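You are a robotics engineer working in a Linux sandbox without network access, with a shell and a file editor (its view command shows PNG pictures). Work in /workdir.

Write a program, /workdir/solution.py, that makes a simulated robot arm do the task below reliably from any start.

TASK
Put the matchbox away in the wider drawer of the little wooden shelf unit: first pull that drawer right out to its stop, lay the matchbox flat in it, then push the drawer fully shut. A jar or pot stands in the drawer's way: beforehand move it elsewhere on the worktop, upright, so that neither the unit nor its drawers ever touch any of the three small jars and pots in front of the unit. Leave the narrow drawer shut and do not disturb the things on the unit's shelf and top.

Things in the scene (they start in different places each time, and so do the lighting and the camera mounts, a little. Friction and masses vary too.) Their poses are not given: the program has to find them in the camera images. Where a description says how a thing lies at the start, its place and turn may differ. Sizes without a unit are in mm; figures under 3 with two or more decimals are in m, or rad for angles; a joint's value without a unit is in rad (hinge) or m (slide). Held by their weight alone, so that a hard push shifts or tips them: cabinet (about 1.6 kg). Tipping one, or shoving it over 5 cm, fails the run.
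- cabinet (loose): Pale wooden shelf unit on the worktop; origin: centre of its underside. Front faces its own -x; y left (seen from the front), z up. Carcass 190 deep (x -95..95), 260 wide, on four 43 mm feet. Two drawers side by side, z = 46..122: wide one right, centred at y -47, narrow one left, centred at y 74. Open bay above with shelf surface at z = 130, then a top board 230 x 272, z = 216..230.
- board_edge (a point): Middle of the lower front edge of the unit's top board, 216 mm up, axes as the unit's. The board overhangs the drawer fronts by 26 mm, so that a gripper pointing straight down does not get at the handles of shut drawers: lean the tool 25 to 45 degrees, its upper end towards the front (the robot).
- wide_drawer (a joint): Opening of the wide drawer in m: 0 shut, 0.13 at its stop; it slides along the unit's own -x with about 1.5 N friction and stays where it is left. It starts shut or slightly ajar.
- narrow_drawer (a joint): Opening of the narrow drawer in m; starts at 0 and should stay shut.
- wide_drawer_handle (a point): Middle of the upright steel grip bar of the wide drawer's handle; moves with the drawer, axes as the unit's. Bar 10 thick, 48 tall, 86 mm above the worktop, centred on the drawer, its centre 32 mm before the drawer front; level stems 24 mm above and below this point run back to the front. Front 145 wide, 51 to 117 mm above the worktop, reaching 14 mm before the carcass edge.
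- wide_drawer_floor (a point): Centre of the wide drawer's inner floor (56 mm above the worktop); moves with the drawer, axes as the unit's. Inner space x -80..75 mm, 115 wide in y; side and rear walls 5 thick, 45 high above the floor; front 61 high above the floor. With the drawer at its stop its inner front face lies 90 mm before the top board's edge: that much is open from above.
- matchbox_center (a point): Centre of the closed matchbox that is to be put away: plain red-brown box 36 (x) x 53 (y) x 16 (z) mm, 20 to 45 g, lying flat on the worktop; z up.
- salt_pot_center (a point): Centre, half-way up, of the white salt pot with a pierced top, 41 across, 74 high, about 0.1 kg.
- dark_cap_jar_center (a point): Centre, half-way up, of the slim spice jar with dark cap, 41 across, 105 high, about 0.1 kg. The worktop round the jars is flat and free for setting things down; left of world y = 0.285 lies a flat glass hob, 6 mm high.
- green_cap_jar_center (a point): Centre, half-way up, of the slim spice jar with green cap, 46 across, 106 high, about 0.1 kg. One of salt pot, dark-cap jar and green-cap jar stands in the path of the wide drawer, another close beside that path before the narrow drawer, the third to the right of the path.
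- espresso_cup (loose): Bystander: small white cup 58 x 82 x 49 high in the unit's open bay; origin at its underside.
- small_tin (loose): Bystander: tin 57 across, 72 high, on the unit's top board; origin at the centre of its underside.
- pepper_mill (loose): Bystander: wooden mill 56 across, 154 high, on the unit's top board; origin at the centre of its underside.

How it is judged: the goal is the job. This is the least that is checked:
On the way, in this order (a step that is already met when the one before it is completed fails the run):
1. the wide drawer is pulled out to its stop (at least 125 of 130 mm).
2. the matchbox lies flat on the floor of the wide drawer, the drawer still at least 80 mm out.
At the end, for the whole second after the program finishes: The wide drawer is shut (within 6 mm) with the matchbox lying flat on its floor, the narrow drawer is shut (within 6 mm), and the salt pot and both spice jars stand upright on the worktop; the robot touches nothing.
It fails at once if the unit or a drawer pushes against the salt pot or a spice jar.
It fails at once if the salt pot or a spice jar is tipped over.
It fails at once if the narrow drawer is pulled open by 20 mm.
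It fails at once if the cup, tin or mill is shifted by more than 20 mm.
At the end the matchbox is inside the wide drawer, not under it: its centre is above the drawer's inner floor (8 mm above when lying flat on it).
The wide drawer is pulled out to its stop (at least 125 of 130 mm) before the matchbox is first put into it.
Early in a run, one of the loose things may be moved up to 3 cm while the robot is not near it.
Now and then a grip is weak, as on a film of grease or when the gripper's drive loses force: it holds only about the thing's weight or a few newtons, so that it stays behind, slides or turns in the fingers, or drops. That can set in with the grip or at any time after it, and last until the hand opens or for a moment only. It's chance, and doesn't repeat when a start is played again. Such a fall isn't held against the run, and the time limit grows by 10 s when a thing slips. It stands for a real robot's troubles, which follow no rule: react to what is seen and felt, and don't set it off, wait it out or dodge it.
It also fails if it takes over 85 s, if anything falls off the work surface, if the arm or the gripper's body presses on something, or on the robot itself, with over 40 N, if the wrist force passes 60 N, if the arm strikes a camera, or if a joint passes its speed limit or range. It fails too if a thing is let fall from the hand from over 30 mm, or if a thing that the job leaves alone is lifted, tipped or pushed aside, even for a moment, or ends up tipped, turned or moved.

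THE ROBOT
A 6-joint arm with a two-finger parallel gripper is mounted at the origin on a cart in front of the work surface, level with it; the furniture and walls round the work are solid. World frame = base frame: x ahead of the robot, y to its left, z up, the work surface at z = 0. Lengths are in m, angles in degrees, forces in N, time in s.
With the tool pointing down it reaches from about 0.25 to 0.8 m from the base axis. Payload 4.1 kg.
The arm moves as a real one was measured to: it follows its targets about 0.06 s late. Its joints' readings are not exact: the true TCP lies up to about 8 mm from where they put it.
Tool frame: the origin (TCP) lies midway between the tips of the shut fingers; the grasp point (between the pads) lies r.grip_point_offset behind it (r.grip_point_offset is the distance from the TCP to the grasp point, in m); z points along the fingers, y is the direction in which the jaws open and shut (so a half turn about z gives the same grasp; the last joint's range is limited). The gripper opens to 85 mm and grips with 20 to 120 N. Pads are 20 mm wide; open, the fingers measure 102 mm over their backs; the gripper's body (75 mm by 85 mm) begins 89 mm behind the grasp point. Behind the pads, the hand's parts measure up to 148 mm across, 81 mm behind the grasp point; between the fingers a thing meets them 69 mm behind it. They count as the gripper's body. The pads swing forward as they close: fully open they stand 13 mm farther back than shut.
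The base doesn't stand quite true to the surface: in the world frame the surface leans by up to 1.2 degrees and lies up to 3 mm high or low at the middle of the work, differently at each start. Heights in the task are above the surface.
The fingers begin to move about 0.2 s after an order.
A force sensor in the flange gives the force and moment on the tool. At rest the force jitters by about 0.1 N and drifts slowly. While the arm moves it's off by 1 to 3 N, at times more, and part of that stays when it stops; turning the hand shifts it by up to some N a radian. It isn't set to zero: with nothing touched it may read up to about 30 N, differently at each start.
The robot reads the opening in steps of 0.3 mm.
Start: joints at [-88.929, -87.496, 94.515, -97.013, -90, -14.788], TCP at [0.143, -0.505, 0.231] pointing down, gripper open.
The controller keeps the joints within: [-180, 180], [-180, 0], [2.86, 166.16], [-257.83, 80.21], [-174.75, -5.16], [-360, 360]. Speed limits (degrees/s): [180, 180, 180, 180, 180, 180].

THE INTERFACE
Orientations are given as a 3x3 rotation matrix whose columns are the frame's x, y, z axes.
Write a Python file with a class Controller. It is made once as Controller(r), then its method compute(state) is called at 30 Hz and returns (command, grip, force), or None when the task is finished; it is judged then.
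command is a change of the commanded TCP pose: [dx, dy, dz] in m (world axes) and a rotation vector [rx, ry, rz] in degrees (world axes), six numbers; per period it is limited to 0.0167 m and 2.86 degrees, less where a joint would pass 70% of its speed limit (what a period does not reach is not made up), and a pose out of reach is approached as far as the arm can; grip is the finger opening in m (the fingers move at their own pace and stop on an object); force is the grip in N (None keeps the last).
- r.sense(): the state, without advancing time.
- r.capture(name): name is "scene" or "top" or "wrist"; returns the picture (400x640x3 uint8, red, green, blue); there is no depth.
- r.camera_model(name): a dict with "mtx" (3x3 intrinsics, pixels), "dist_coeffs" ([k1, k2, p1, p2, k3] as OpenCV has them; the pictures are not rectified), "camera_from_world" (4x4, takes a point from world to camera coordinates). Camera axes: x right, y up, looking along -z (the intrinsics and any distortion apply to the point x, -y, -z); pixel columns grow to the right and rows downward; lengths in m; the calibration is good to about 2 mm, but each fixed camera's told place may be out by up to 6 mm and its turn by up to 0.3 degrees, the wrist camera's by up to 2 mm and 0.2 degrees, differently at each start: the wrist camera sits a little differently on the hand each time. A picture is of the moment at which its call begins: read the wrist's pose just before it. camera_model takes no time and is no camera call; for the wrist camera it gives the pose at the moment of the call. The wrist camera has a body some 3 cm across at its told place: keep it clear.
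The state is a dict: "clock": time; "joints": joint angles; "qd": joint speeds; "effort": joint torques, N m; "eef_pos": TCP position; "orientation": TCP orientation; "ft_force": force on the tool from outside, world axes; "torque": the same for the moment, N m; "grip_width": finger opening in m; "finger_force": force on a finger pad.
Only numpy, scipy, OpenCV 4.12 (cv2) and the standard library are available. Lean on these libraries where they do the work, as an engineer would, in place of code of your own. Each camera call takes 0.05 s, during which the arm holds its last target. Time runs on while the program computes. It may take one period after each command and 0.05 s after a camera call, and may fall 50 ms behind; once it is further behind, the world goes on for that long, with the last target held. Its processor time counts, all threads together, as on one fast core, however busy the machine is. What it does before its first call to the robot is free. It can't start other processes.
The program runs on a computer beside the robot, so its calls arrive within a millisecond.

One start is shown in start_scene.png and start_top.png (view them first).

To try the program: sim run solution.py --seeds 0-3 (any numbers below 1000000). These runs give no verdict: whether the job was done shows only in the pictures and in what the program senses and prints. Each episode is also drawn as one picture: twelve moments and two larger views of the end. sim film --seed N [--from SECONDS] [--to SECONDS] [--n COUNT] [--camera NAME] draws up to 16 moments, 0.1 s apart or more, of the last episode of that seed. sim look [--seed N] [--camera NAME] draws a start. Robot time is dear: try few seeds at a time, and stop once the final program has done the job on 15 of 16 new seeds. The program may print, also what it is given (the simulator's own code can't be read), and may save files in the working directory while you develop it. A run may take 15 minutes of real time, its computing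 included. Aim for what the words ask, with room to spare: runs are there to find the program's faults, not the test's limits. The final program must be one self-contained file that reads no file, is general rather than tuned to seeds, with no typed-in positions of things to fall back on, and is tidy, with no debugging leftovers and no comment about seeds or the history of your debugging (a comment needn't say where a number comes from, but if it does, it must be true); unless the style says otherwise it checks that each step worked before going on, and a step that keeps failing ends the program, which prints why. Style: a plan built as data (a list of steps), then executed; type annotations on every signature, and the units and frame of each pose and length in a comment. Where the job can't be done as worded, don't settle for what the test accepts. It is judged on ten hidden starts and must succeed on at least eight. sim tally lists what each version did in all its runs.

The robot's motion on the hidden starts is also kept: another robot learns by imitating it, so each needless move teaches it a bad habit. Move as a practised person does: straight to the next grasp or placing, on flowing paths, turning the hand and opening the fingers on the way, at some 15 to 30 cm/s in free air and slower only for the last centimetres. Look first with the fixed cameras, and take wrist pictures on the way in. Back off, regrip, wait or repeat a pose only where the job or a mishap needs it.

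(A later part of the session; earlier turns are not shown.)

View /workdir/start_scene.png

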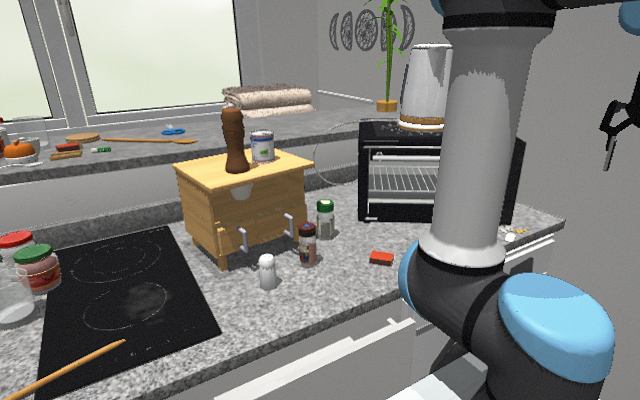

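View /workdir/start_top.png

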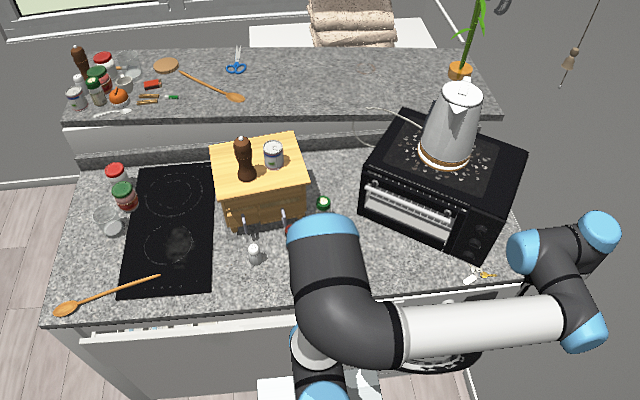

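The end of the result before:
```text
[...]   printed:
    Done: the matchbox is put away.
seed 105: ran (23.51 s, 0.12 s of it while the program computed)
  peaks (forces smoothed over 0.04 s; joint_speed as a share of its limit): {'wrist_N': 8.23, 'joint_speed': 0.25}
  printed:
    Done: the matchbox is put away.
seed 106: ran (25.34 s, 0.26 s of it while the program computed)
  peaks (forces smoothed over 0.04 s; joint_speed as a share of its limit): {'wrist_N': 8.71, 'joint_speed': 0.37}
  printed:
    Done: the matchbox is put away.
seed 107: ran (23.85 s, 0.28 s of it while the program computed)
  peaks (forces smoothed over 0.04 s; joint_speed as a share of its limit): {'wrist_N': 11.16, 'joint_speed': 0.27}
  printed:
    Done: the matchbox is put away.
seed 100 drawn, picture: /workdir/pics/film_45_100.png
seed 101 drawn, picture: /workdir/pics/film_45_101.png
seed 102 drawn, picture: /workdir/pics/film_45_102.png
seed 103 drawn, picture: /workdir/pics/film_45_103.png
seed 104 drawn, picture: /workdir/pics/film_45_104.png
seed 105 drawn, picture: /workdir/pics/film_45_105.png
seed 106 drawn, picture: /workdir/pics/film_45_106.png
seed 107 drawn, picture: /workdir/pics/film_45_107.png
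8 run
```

```bash
cd /workdir && md5sum solution.py && ls pics | tail -30 && python3 -c "
import cv2
im=cv2.imread('pics/film_45_100.png');print(im.shape)"
```

View /workdir/pics/film_45_100.png

```text
30e3a0e291320df032a70bbf8059913a  solution.py
film_23_5.png
film_23_6.png
film_23_7.png
film_23_8.png
film_23_9.png
film_29_11.png
film_29_12.png
film_29_13.png
film_29_14.png
film_29_15.png
film_29_16.png
film_33_14.png
film_33_15.png
film_33_16.png
film_33_17.png
film_37_14.png
film_37_16.png
film_37_17.png
film_37_18.png
film_45_100.png
film_45_101.png
film_45_102.png
film_45_103.png
film_45_104.png
film_45_105.png
film_45_106.png
film_45_107.png
part_0_17.png
part_1_14.png
part_2_16.png
(1125, 1200, 3)
```

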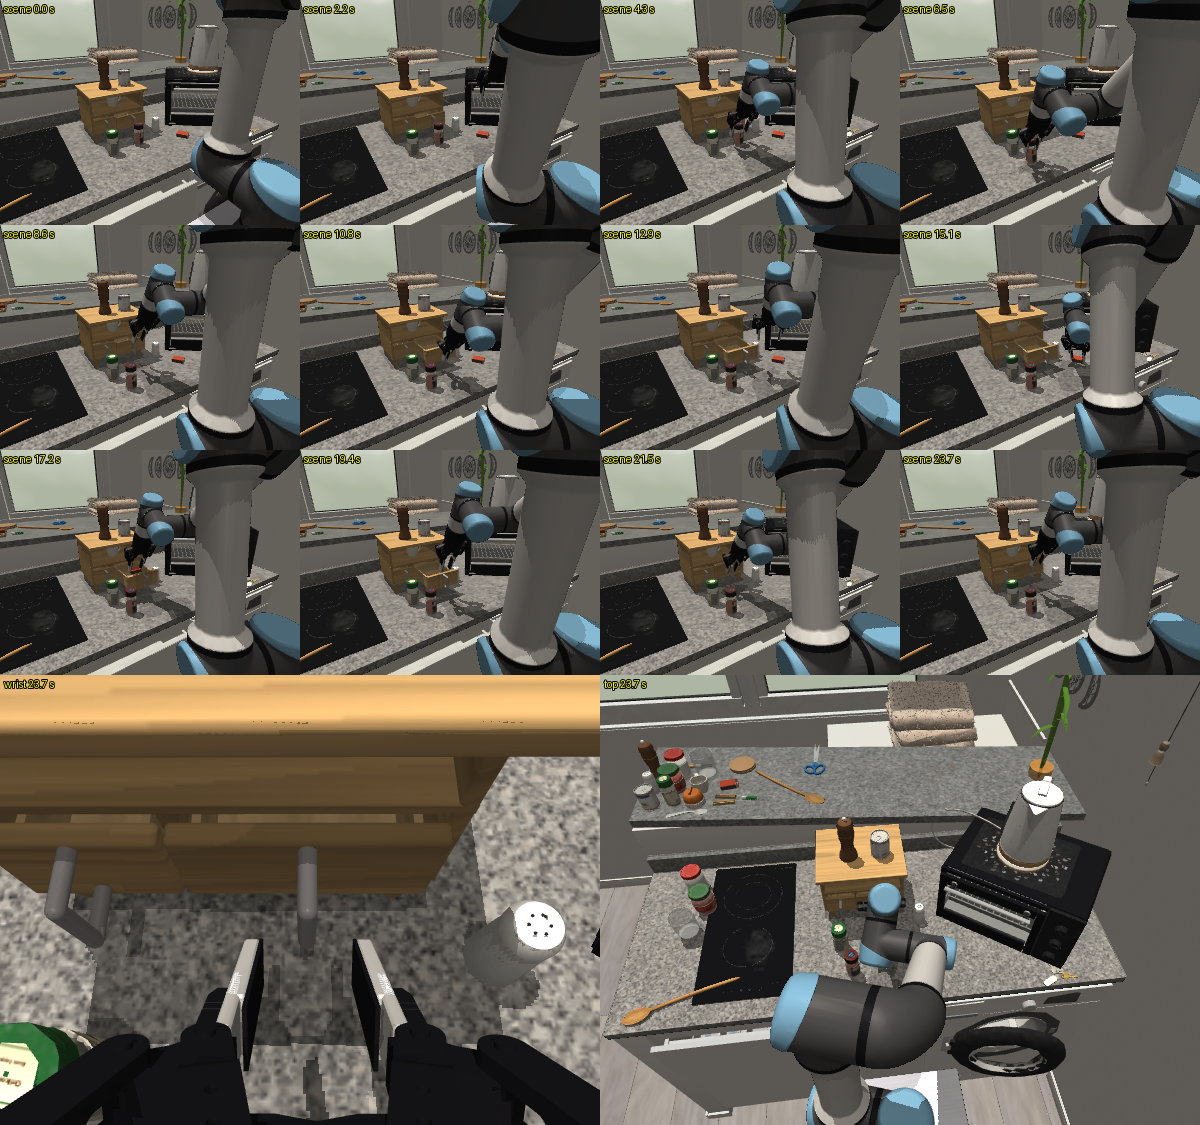

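```bash
cd /workdir && cat > mont.py <<'E'
import cv2,sys,glob,numpy as np
rows=[]
for s in sys.argv[2:]:
    f=sorted(glob.glob(f'pics/film_*_{s}.png'))[-1]
    im=cv2.imread(f)
    end=cv2.resize(im[675:],(800,300),interpolation=cv2.INTER_AREA)
    a=cv2.resize(im[480:630,60:240],(360,300)); b=cv2.resize(im[480:630,960:1140],(360,300))
    row=np.hstack([a,b,end]); cv2.putText(row,s,(5,290),0,1,(0,255,255),2); rows.append(row)
cv2.imwrite(sys.argv[1],np.vstack(rows))
E
python3 mont.py m1.png 101 102 103 104; python3 mont.py m2.png 105 106 107
```

View /workdir/m1.png

View /workdir/m2.png

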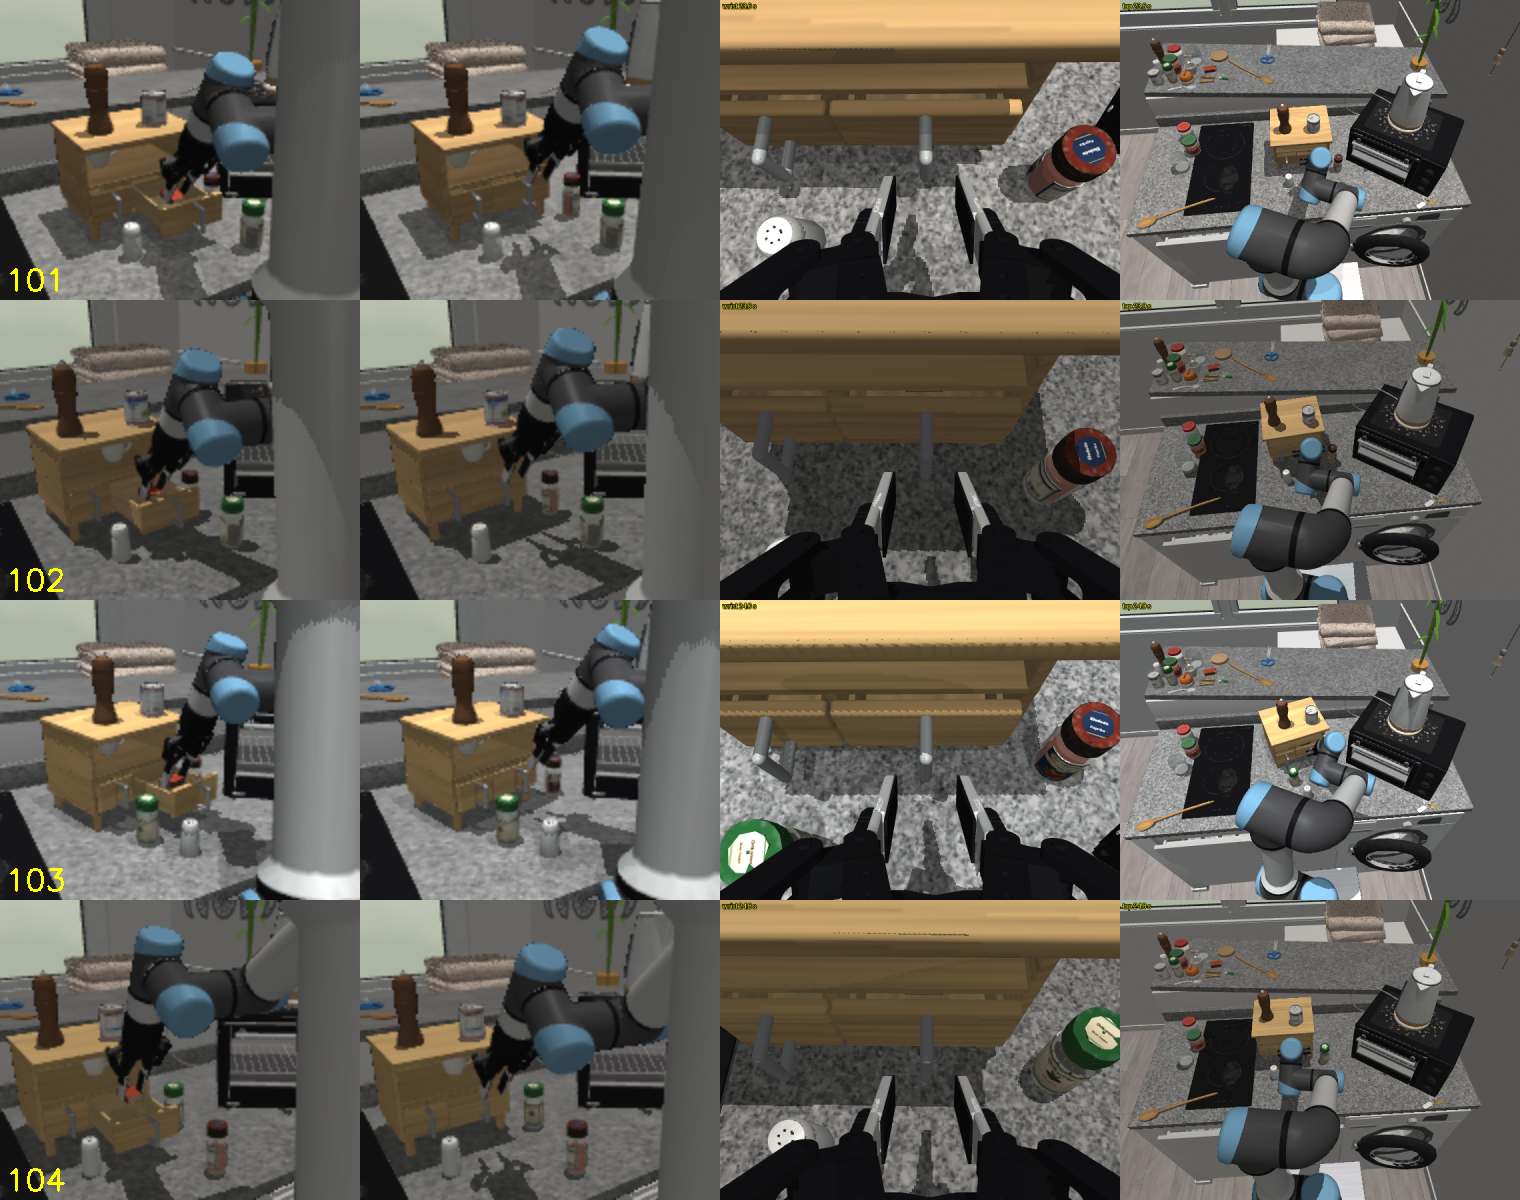

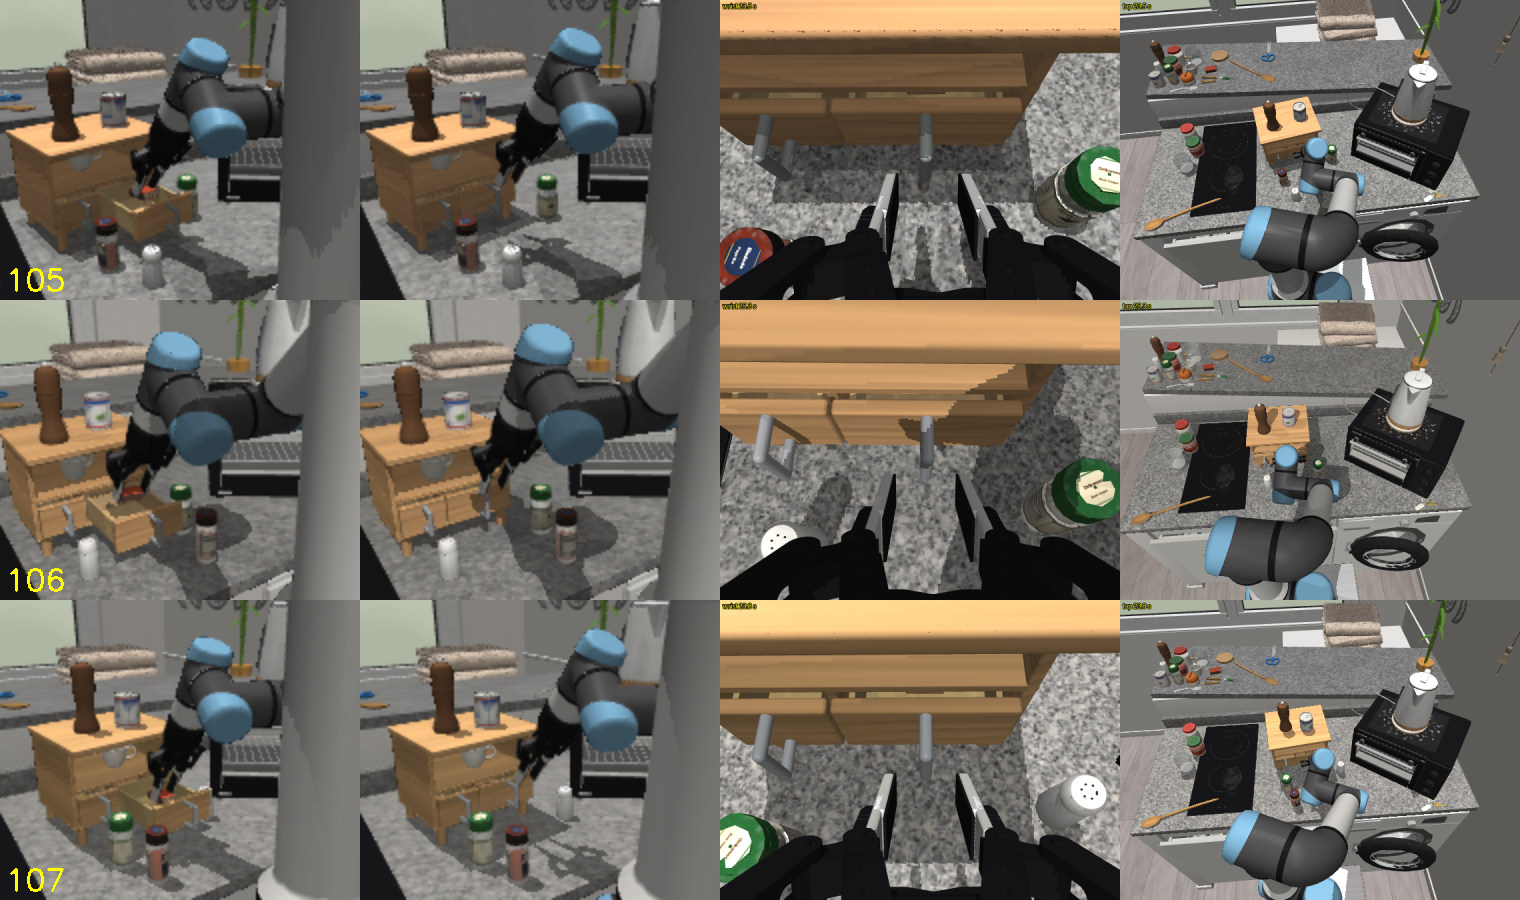

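```bash
cd /workdir && sim run solution.py --seeds 108-115 2>&1 | tail -80
```

```text
seed 108: ran (23.49 s, 0.21 s of it while the program computed)
  peaks (forces smoothed over 0.04 s; joint_speed as a share of its limit): {'wrist_N': 8.46, 'joint_speed': 0.29}
  printed:
    Done: the matchbox is put away.
seed 109: ran (23.38 s, 0.25 s of it while the program computed)
  peaks (forces smoothed over 0.04 s; joint_speed as a share of its limit): {'wrist_N': 9.35, 'joint_speed': 0.24}
  printed:
    Done: the matchbox is put away.
seed 110: ran (23.57 s, 0.2 s of it while the program computed)
  peaks (forces smoothed over 0.04 s; joint_speed as a share of its limit): {'wrist_N': 8.63, 'joint_speed': 0.34}
  printed:
    Done: the matchbox is put away.
seed 111: ran (23.46 s, 0.24 s of it while the program computed)
  peaks (forces smoothed over 0.04 s; joint_speed as a share of its limit): {'wrist_N': 8.17, 'joint_speed': 0.27}
  printed:
    Done: the matchbox is put away.
seed 112: ran (23.18 s, 0.15 s of it while the program computed)
  peaks (forces smoothed over 0.04 s; joint_speed as a share of its limit): {'wrist_N': 7.66, 'joint_speed': 0.43}
  printed:
    Done: the matchbox is put away.
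seed 113: ran (23.62 s, 0.17 s of it while the program computed)
  peaks (forces smoothed over 0.04 s; joint_speed as a share of its limit): {'wrist_N': 11.86, 'joint_speed': 0.3}
  printed:
    Done: the matchbox is put away.
seed 114: ran (23.92 s, 0.15 s of it while the program computed)
  peaks (forces smoothed over 0.04 s; joint_speed as a share of its limit): {'wrist_N': 8.39, 'joint_speed': 0.38}
  printed:
    Done: the matchbox is put away.
seed 115: ran (24.02 s, 0.11 s of it while the program computed)
  peaks (forces smoothed over 0.04 s; joint_speed as a share of its limit): {'wrist_N': 8.01, 'joint_speed': 0.27}
  printed:
    Done: the matchbox is put away.
seed 108 drawn, picture: /workdir/pics/film_53_108.png
seed 109 drawn, picture: /workdir/pics/film_53_109.png
seed 110 drawn, picture: /workdir/pics/film_53_110.png
seed 111 drawn, picture: /workdir/pics/film_53_111.png
seed 112 drawn, picture: /workdir/pics/film_53_112.png
seed 113 drawn, picture: /workdir/pics/film_53_113.png
seed 114 drawn, picture: /workdir/pics/film_53_114.png
seed 115 drawn, picture: /workdir/pics/film_53_115.png
8 run
```

```bash
cd /workdir && python3 mont.py m1.png 108 109 110 111; python3 mont.py m2.png 112 113 114 115; sim tally; md5sum solution.py; grep -n -i -E "seed|debug|open\(|pickle" solution.py
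```

View /workdir/m1.png

View /workdir/m2.png

```text
version 1, probe.py: 8 runs, on seeds 0-7; peak wrist force 0 N, highest fall 0 mm, largest shift of a thing to be left alone 0 mm
version 2, probe2.py: 3 runs, on seeds 8-10; peak wrist force 1 N, highest fall 0 mm, largest shift of a thing to be left alone 0 mm
version 3, dev.py: 1 runs, on seeds 0; peak wrist force 18 N, highest fall 0 mm, largest shift of a thing to be left alone 14 mm
version 4, dev.py: 3 runs, on seeds 1-3; peak wrist force 12 N, highest fall 0 mm, largest shift of a thing to be left alone 1 mm
version 5, dev.py: 8 runs, on seeds 4-11; peak wrist force 10 N, highest fall 0 mm, largest shift of a thing to be left alone 3 mm
version 6, dev.py: 6 runs, on seeds 11-16; peak wrist force 11 N, highest fall 0 mm, largest shift of a thing to be left alone 2 mm
version 7, devi.py: 4 runs, on seeds 14-17; peak wrist force 62 N, highest fall 116 mm, largest shift of a thing to be left alone 4 mm
version 8, devi.py: 4 runs, on seeds 14,16-18; peak wrist force 11 N, highest fall 109 mm, largest shift of a thing to be left alone 46 mm
version 9, solution.py as it stands: 16 runs, on seeds 100-115; peak wrist force 12 N, highest fall 0 mm, largest shift of a thing to be left alone 2 mm
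30e3a0e291320df032a70bbf8059913a  solution.py
```

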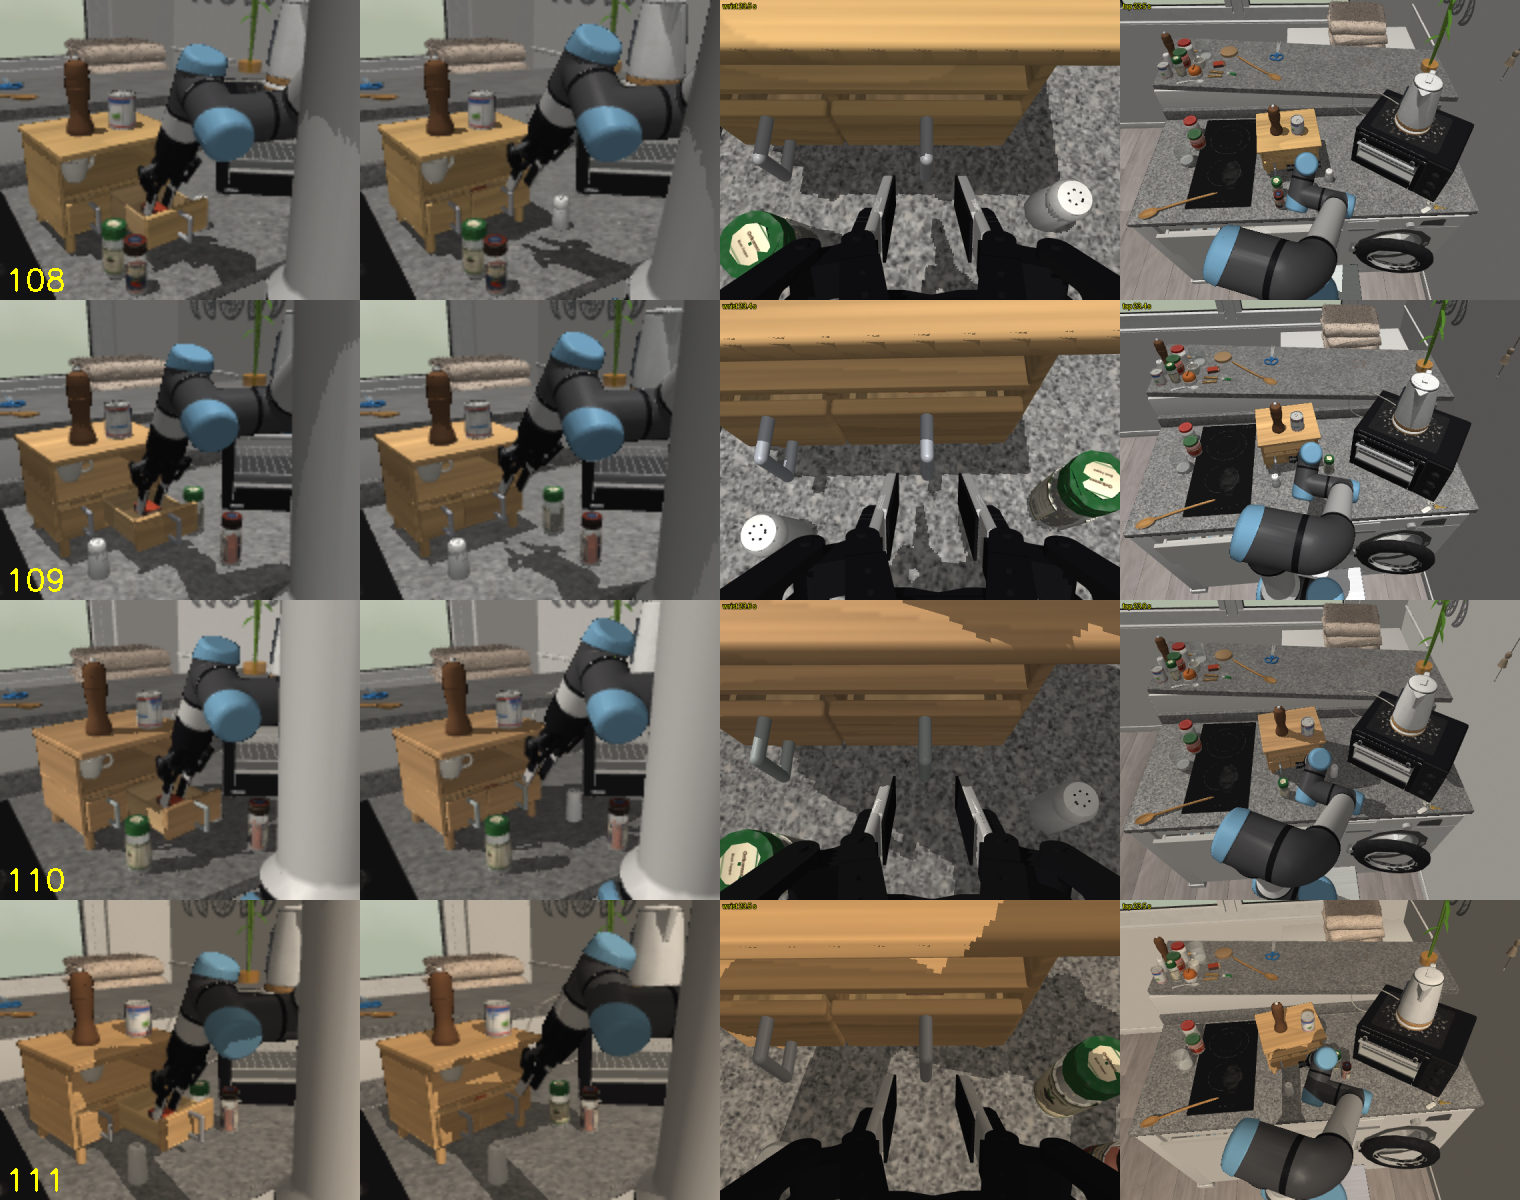

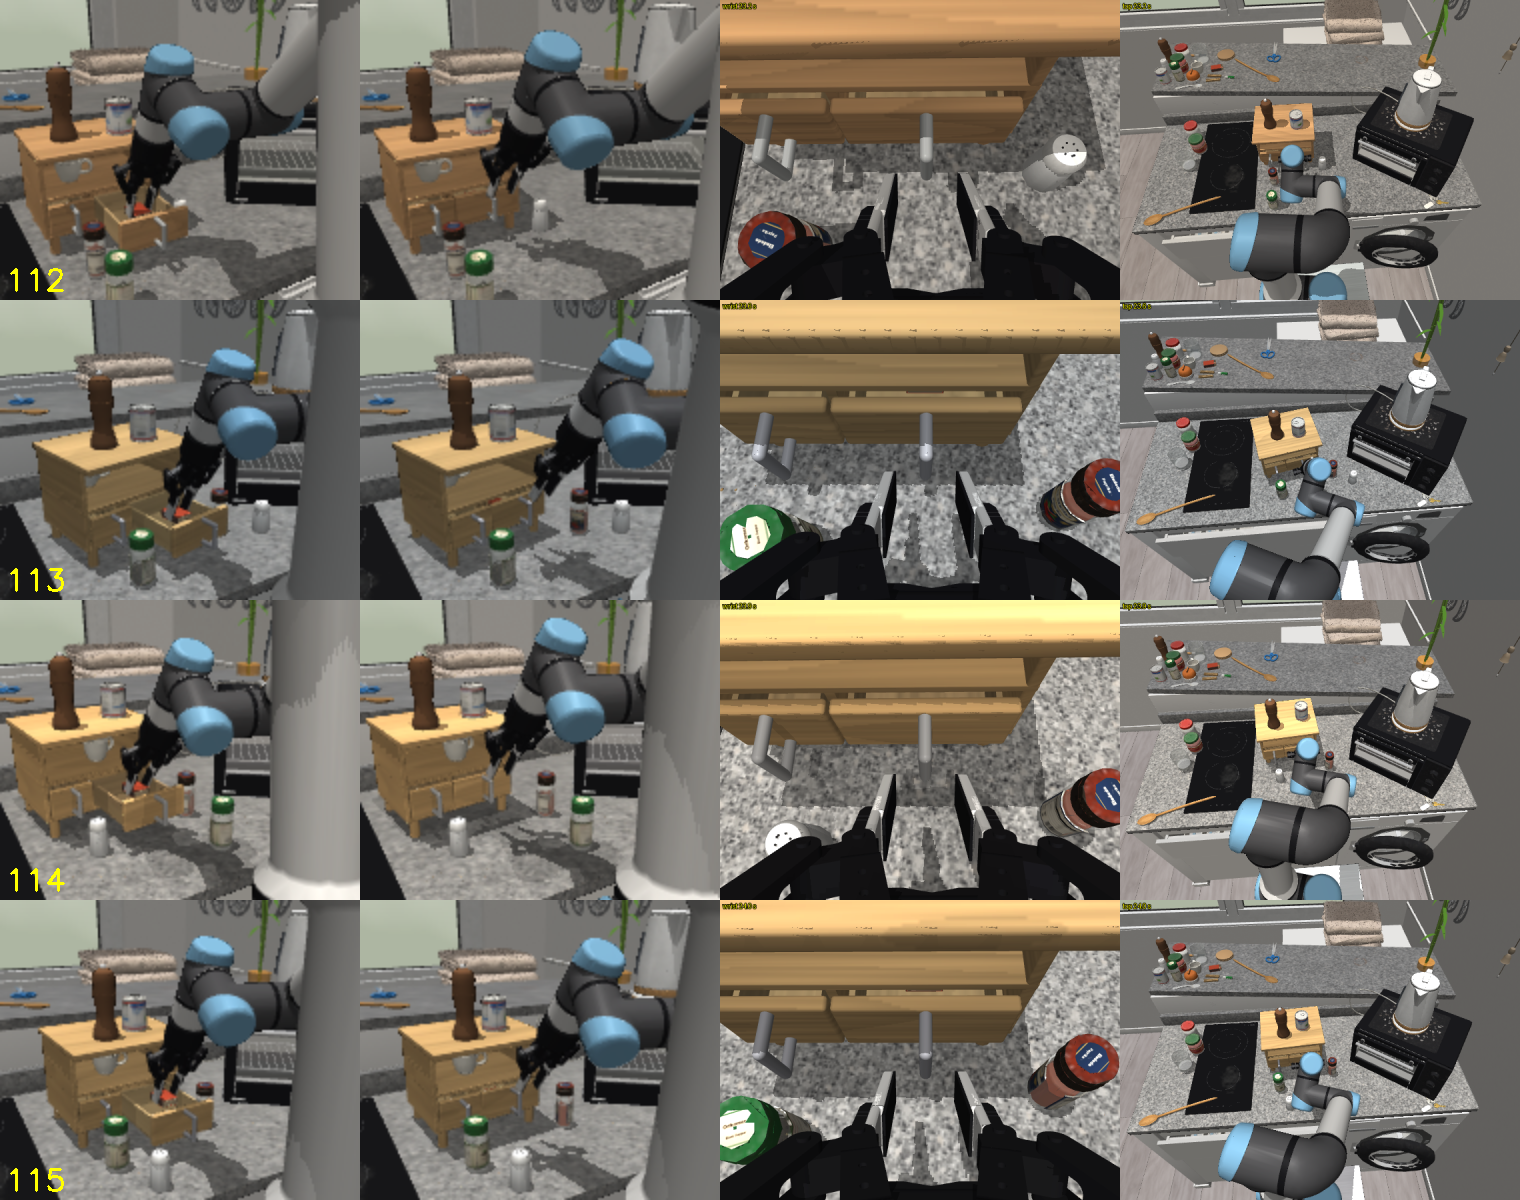

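```bash
cd /workdir && python3 -c "
import cv2,numpy as np
rows=[]
for s in (14,16,17,18):
    im=cv2.imread(f'pics/film_37_{s}.png')
    a=cv2.resize(im[30:200,40:240],None,fx=2.4,fy=2.4,interpolation=cv2.INTER_CUBIC)
    b=cv2.resize(im[480:650,940:1140],None,fx=2.4,fy=2.4,interpolation=cv2.INTER_CUBIC)
    c=cv2.resize(im[675:,:600],(544,408))
    r=np.hstack([a,b,c]);cv2.putText(r,str(s),(5,400),0,1,(0,255,255),2);rows.append(r)
cv2.imwrite('m3.png',np.vstack(rows))"
```

View /workdir/m3.png

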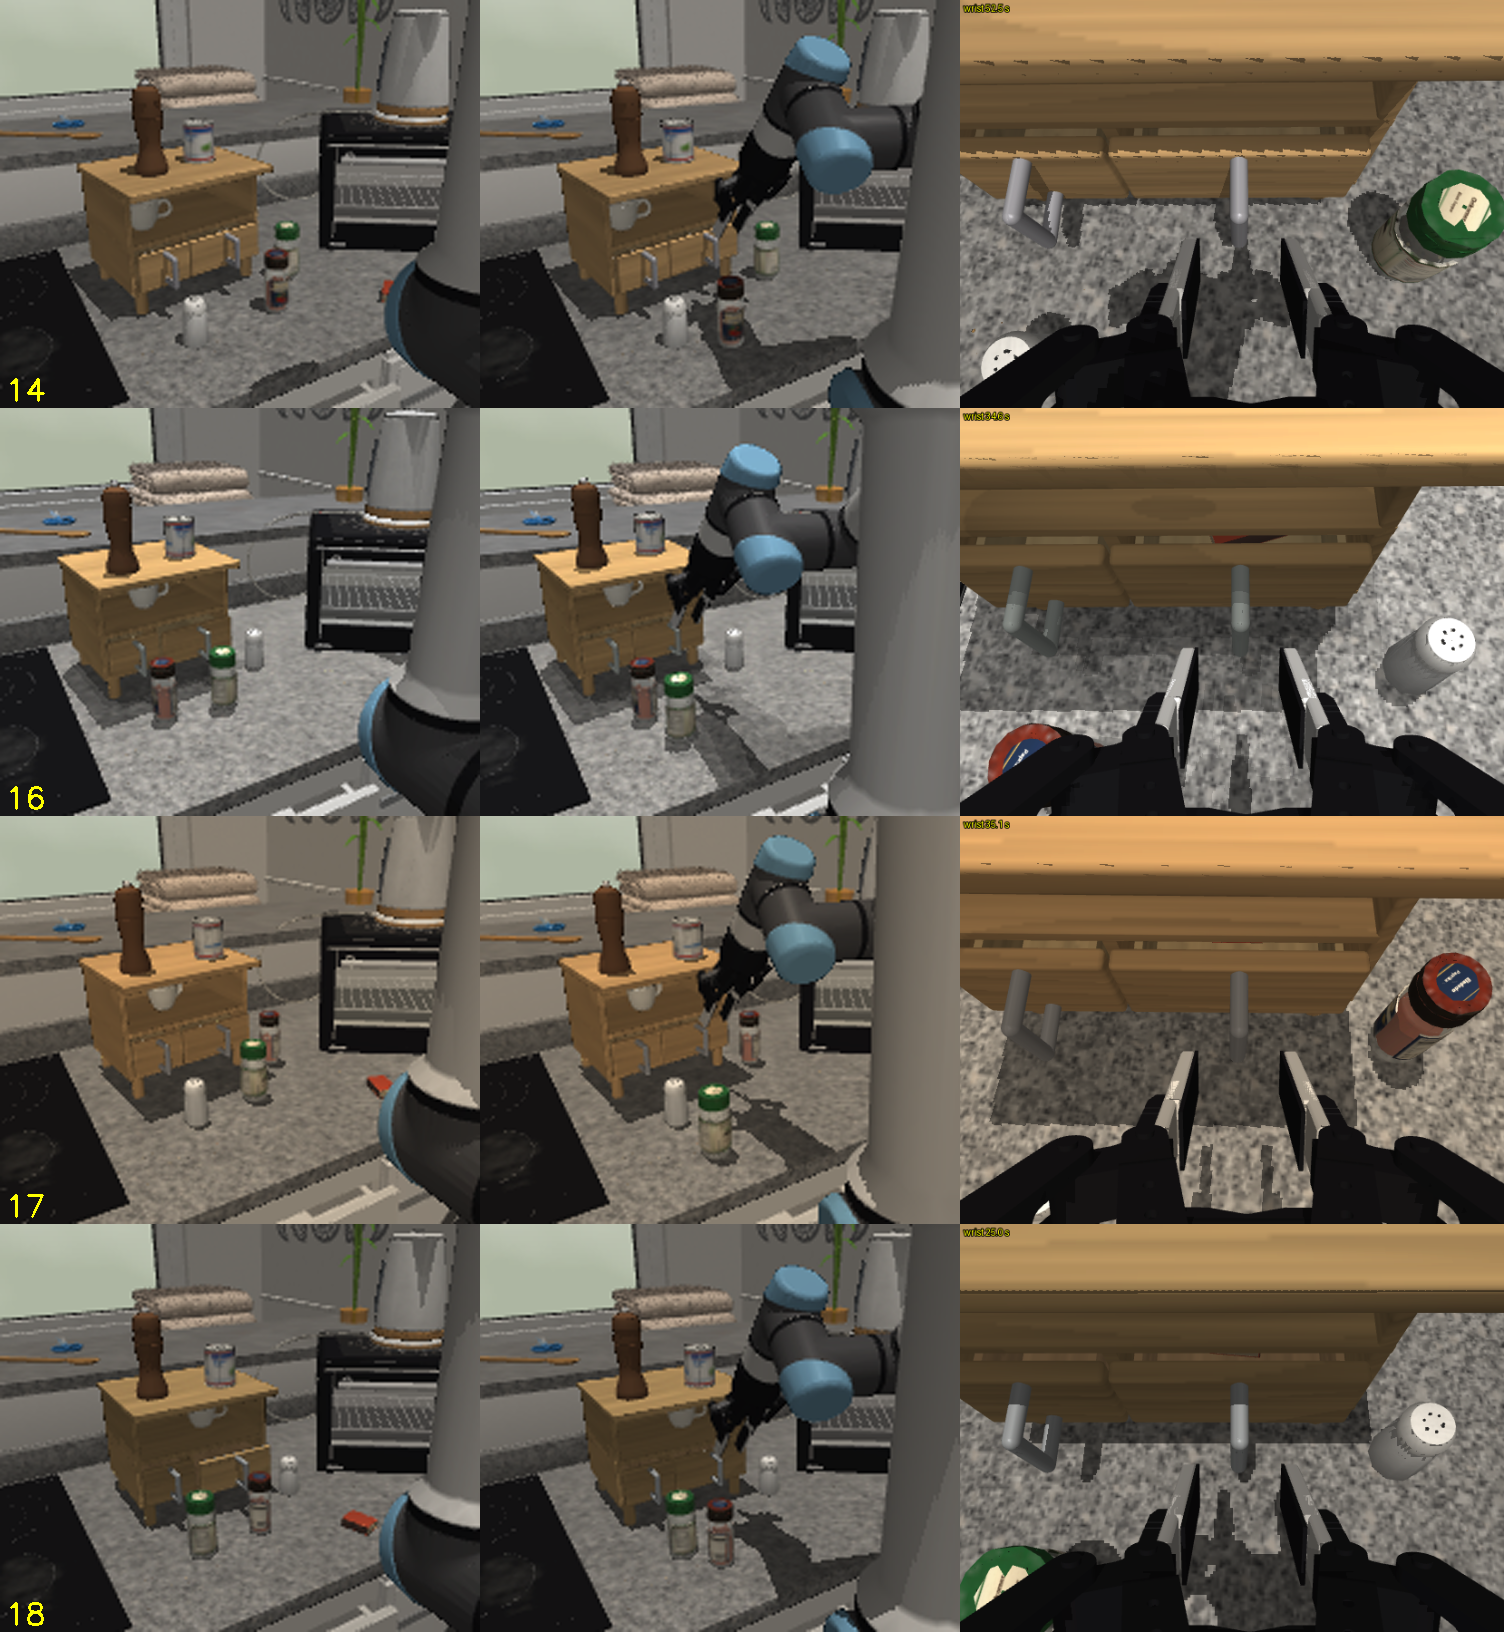

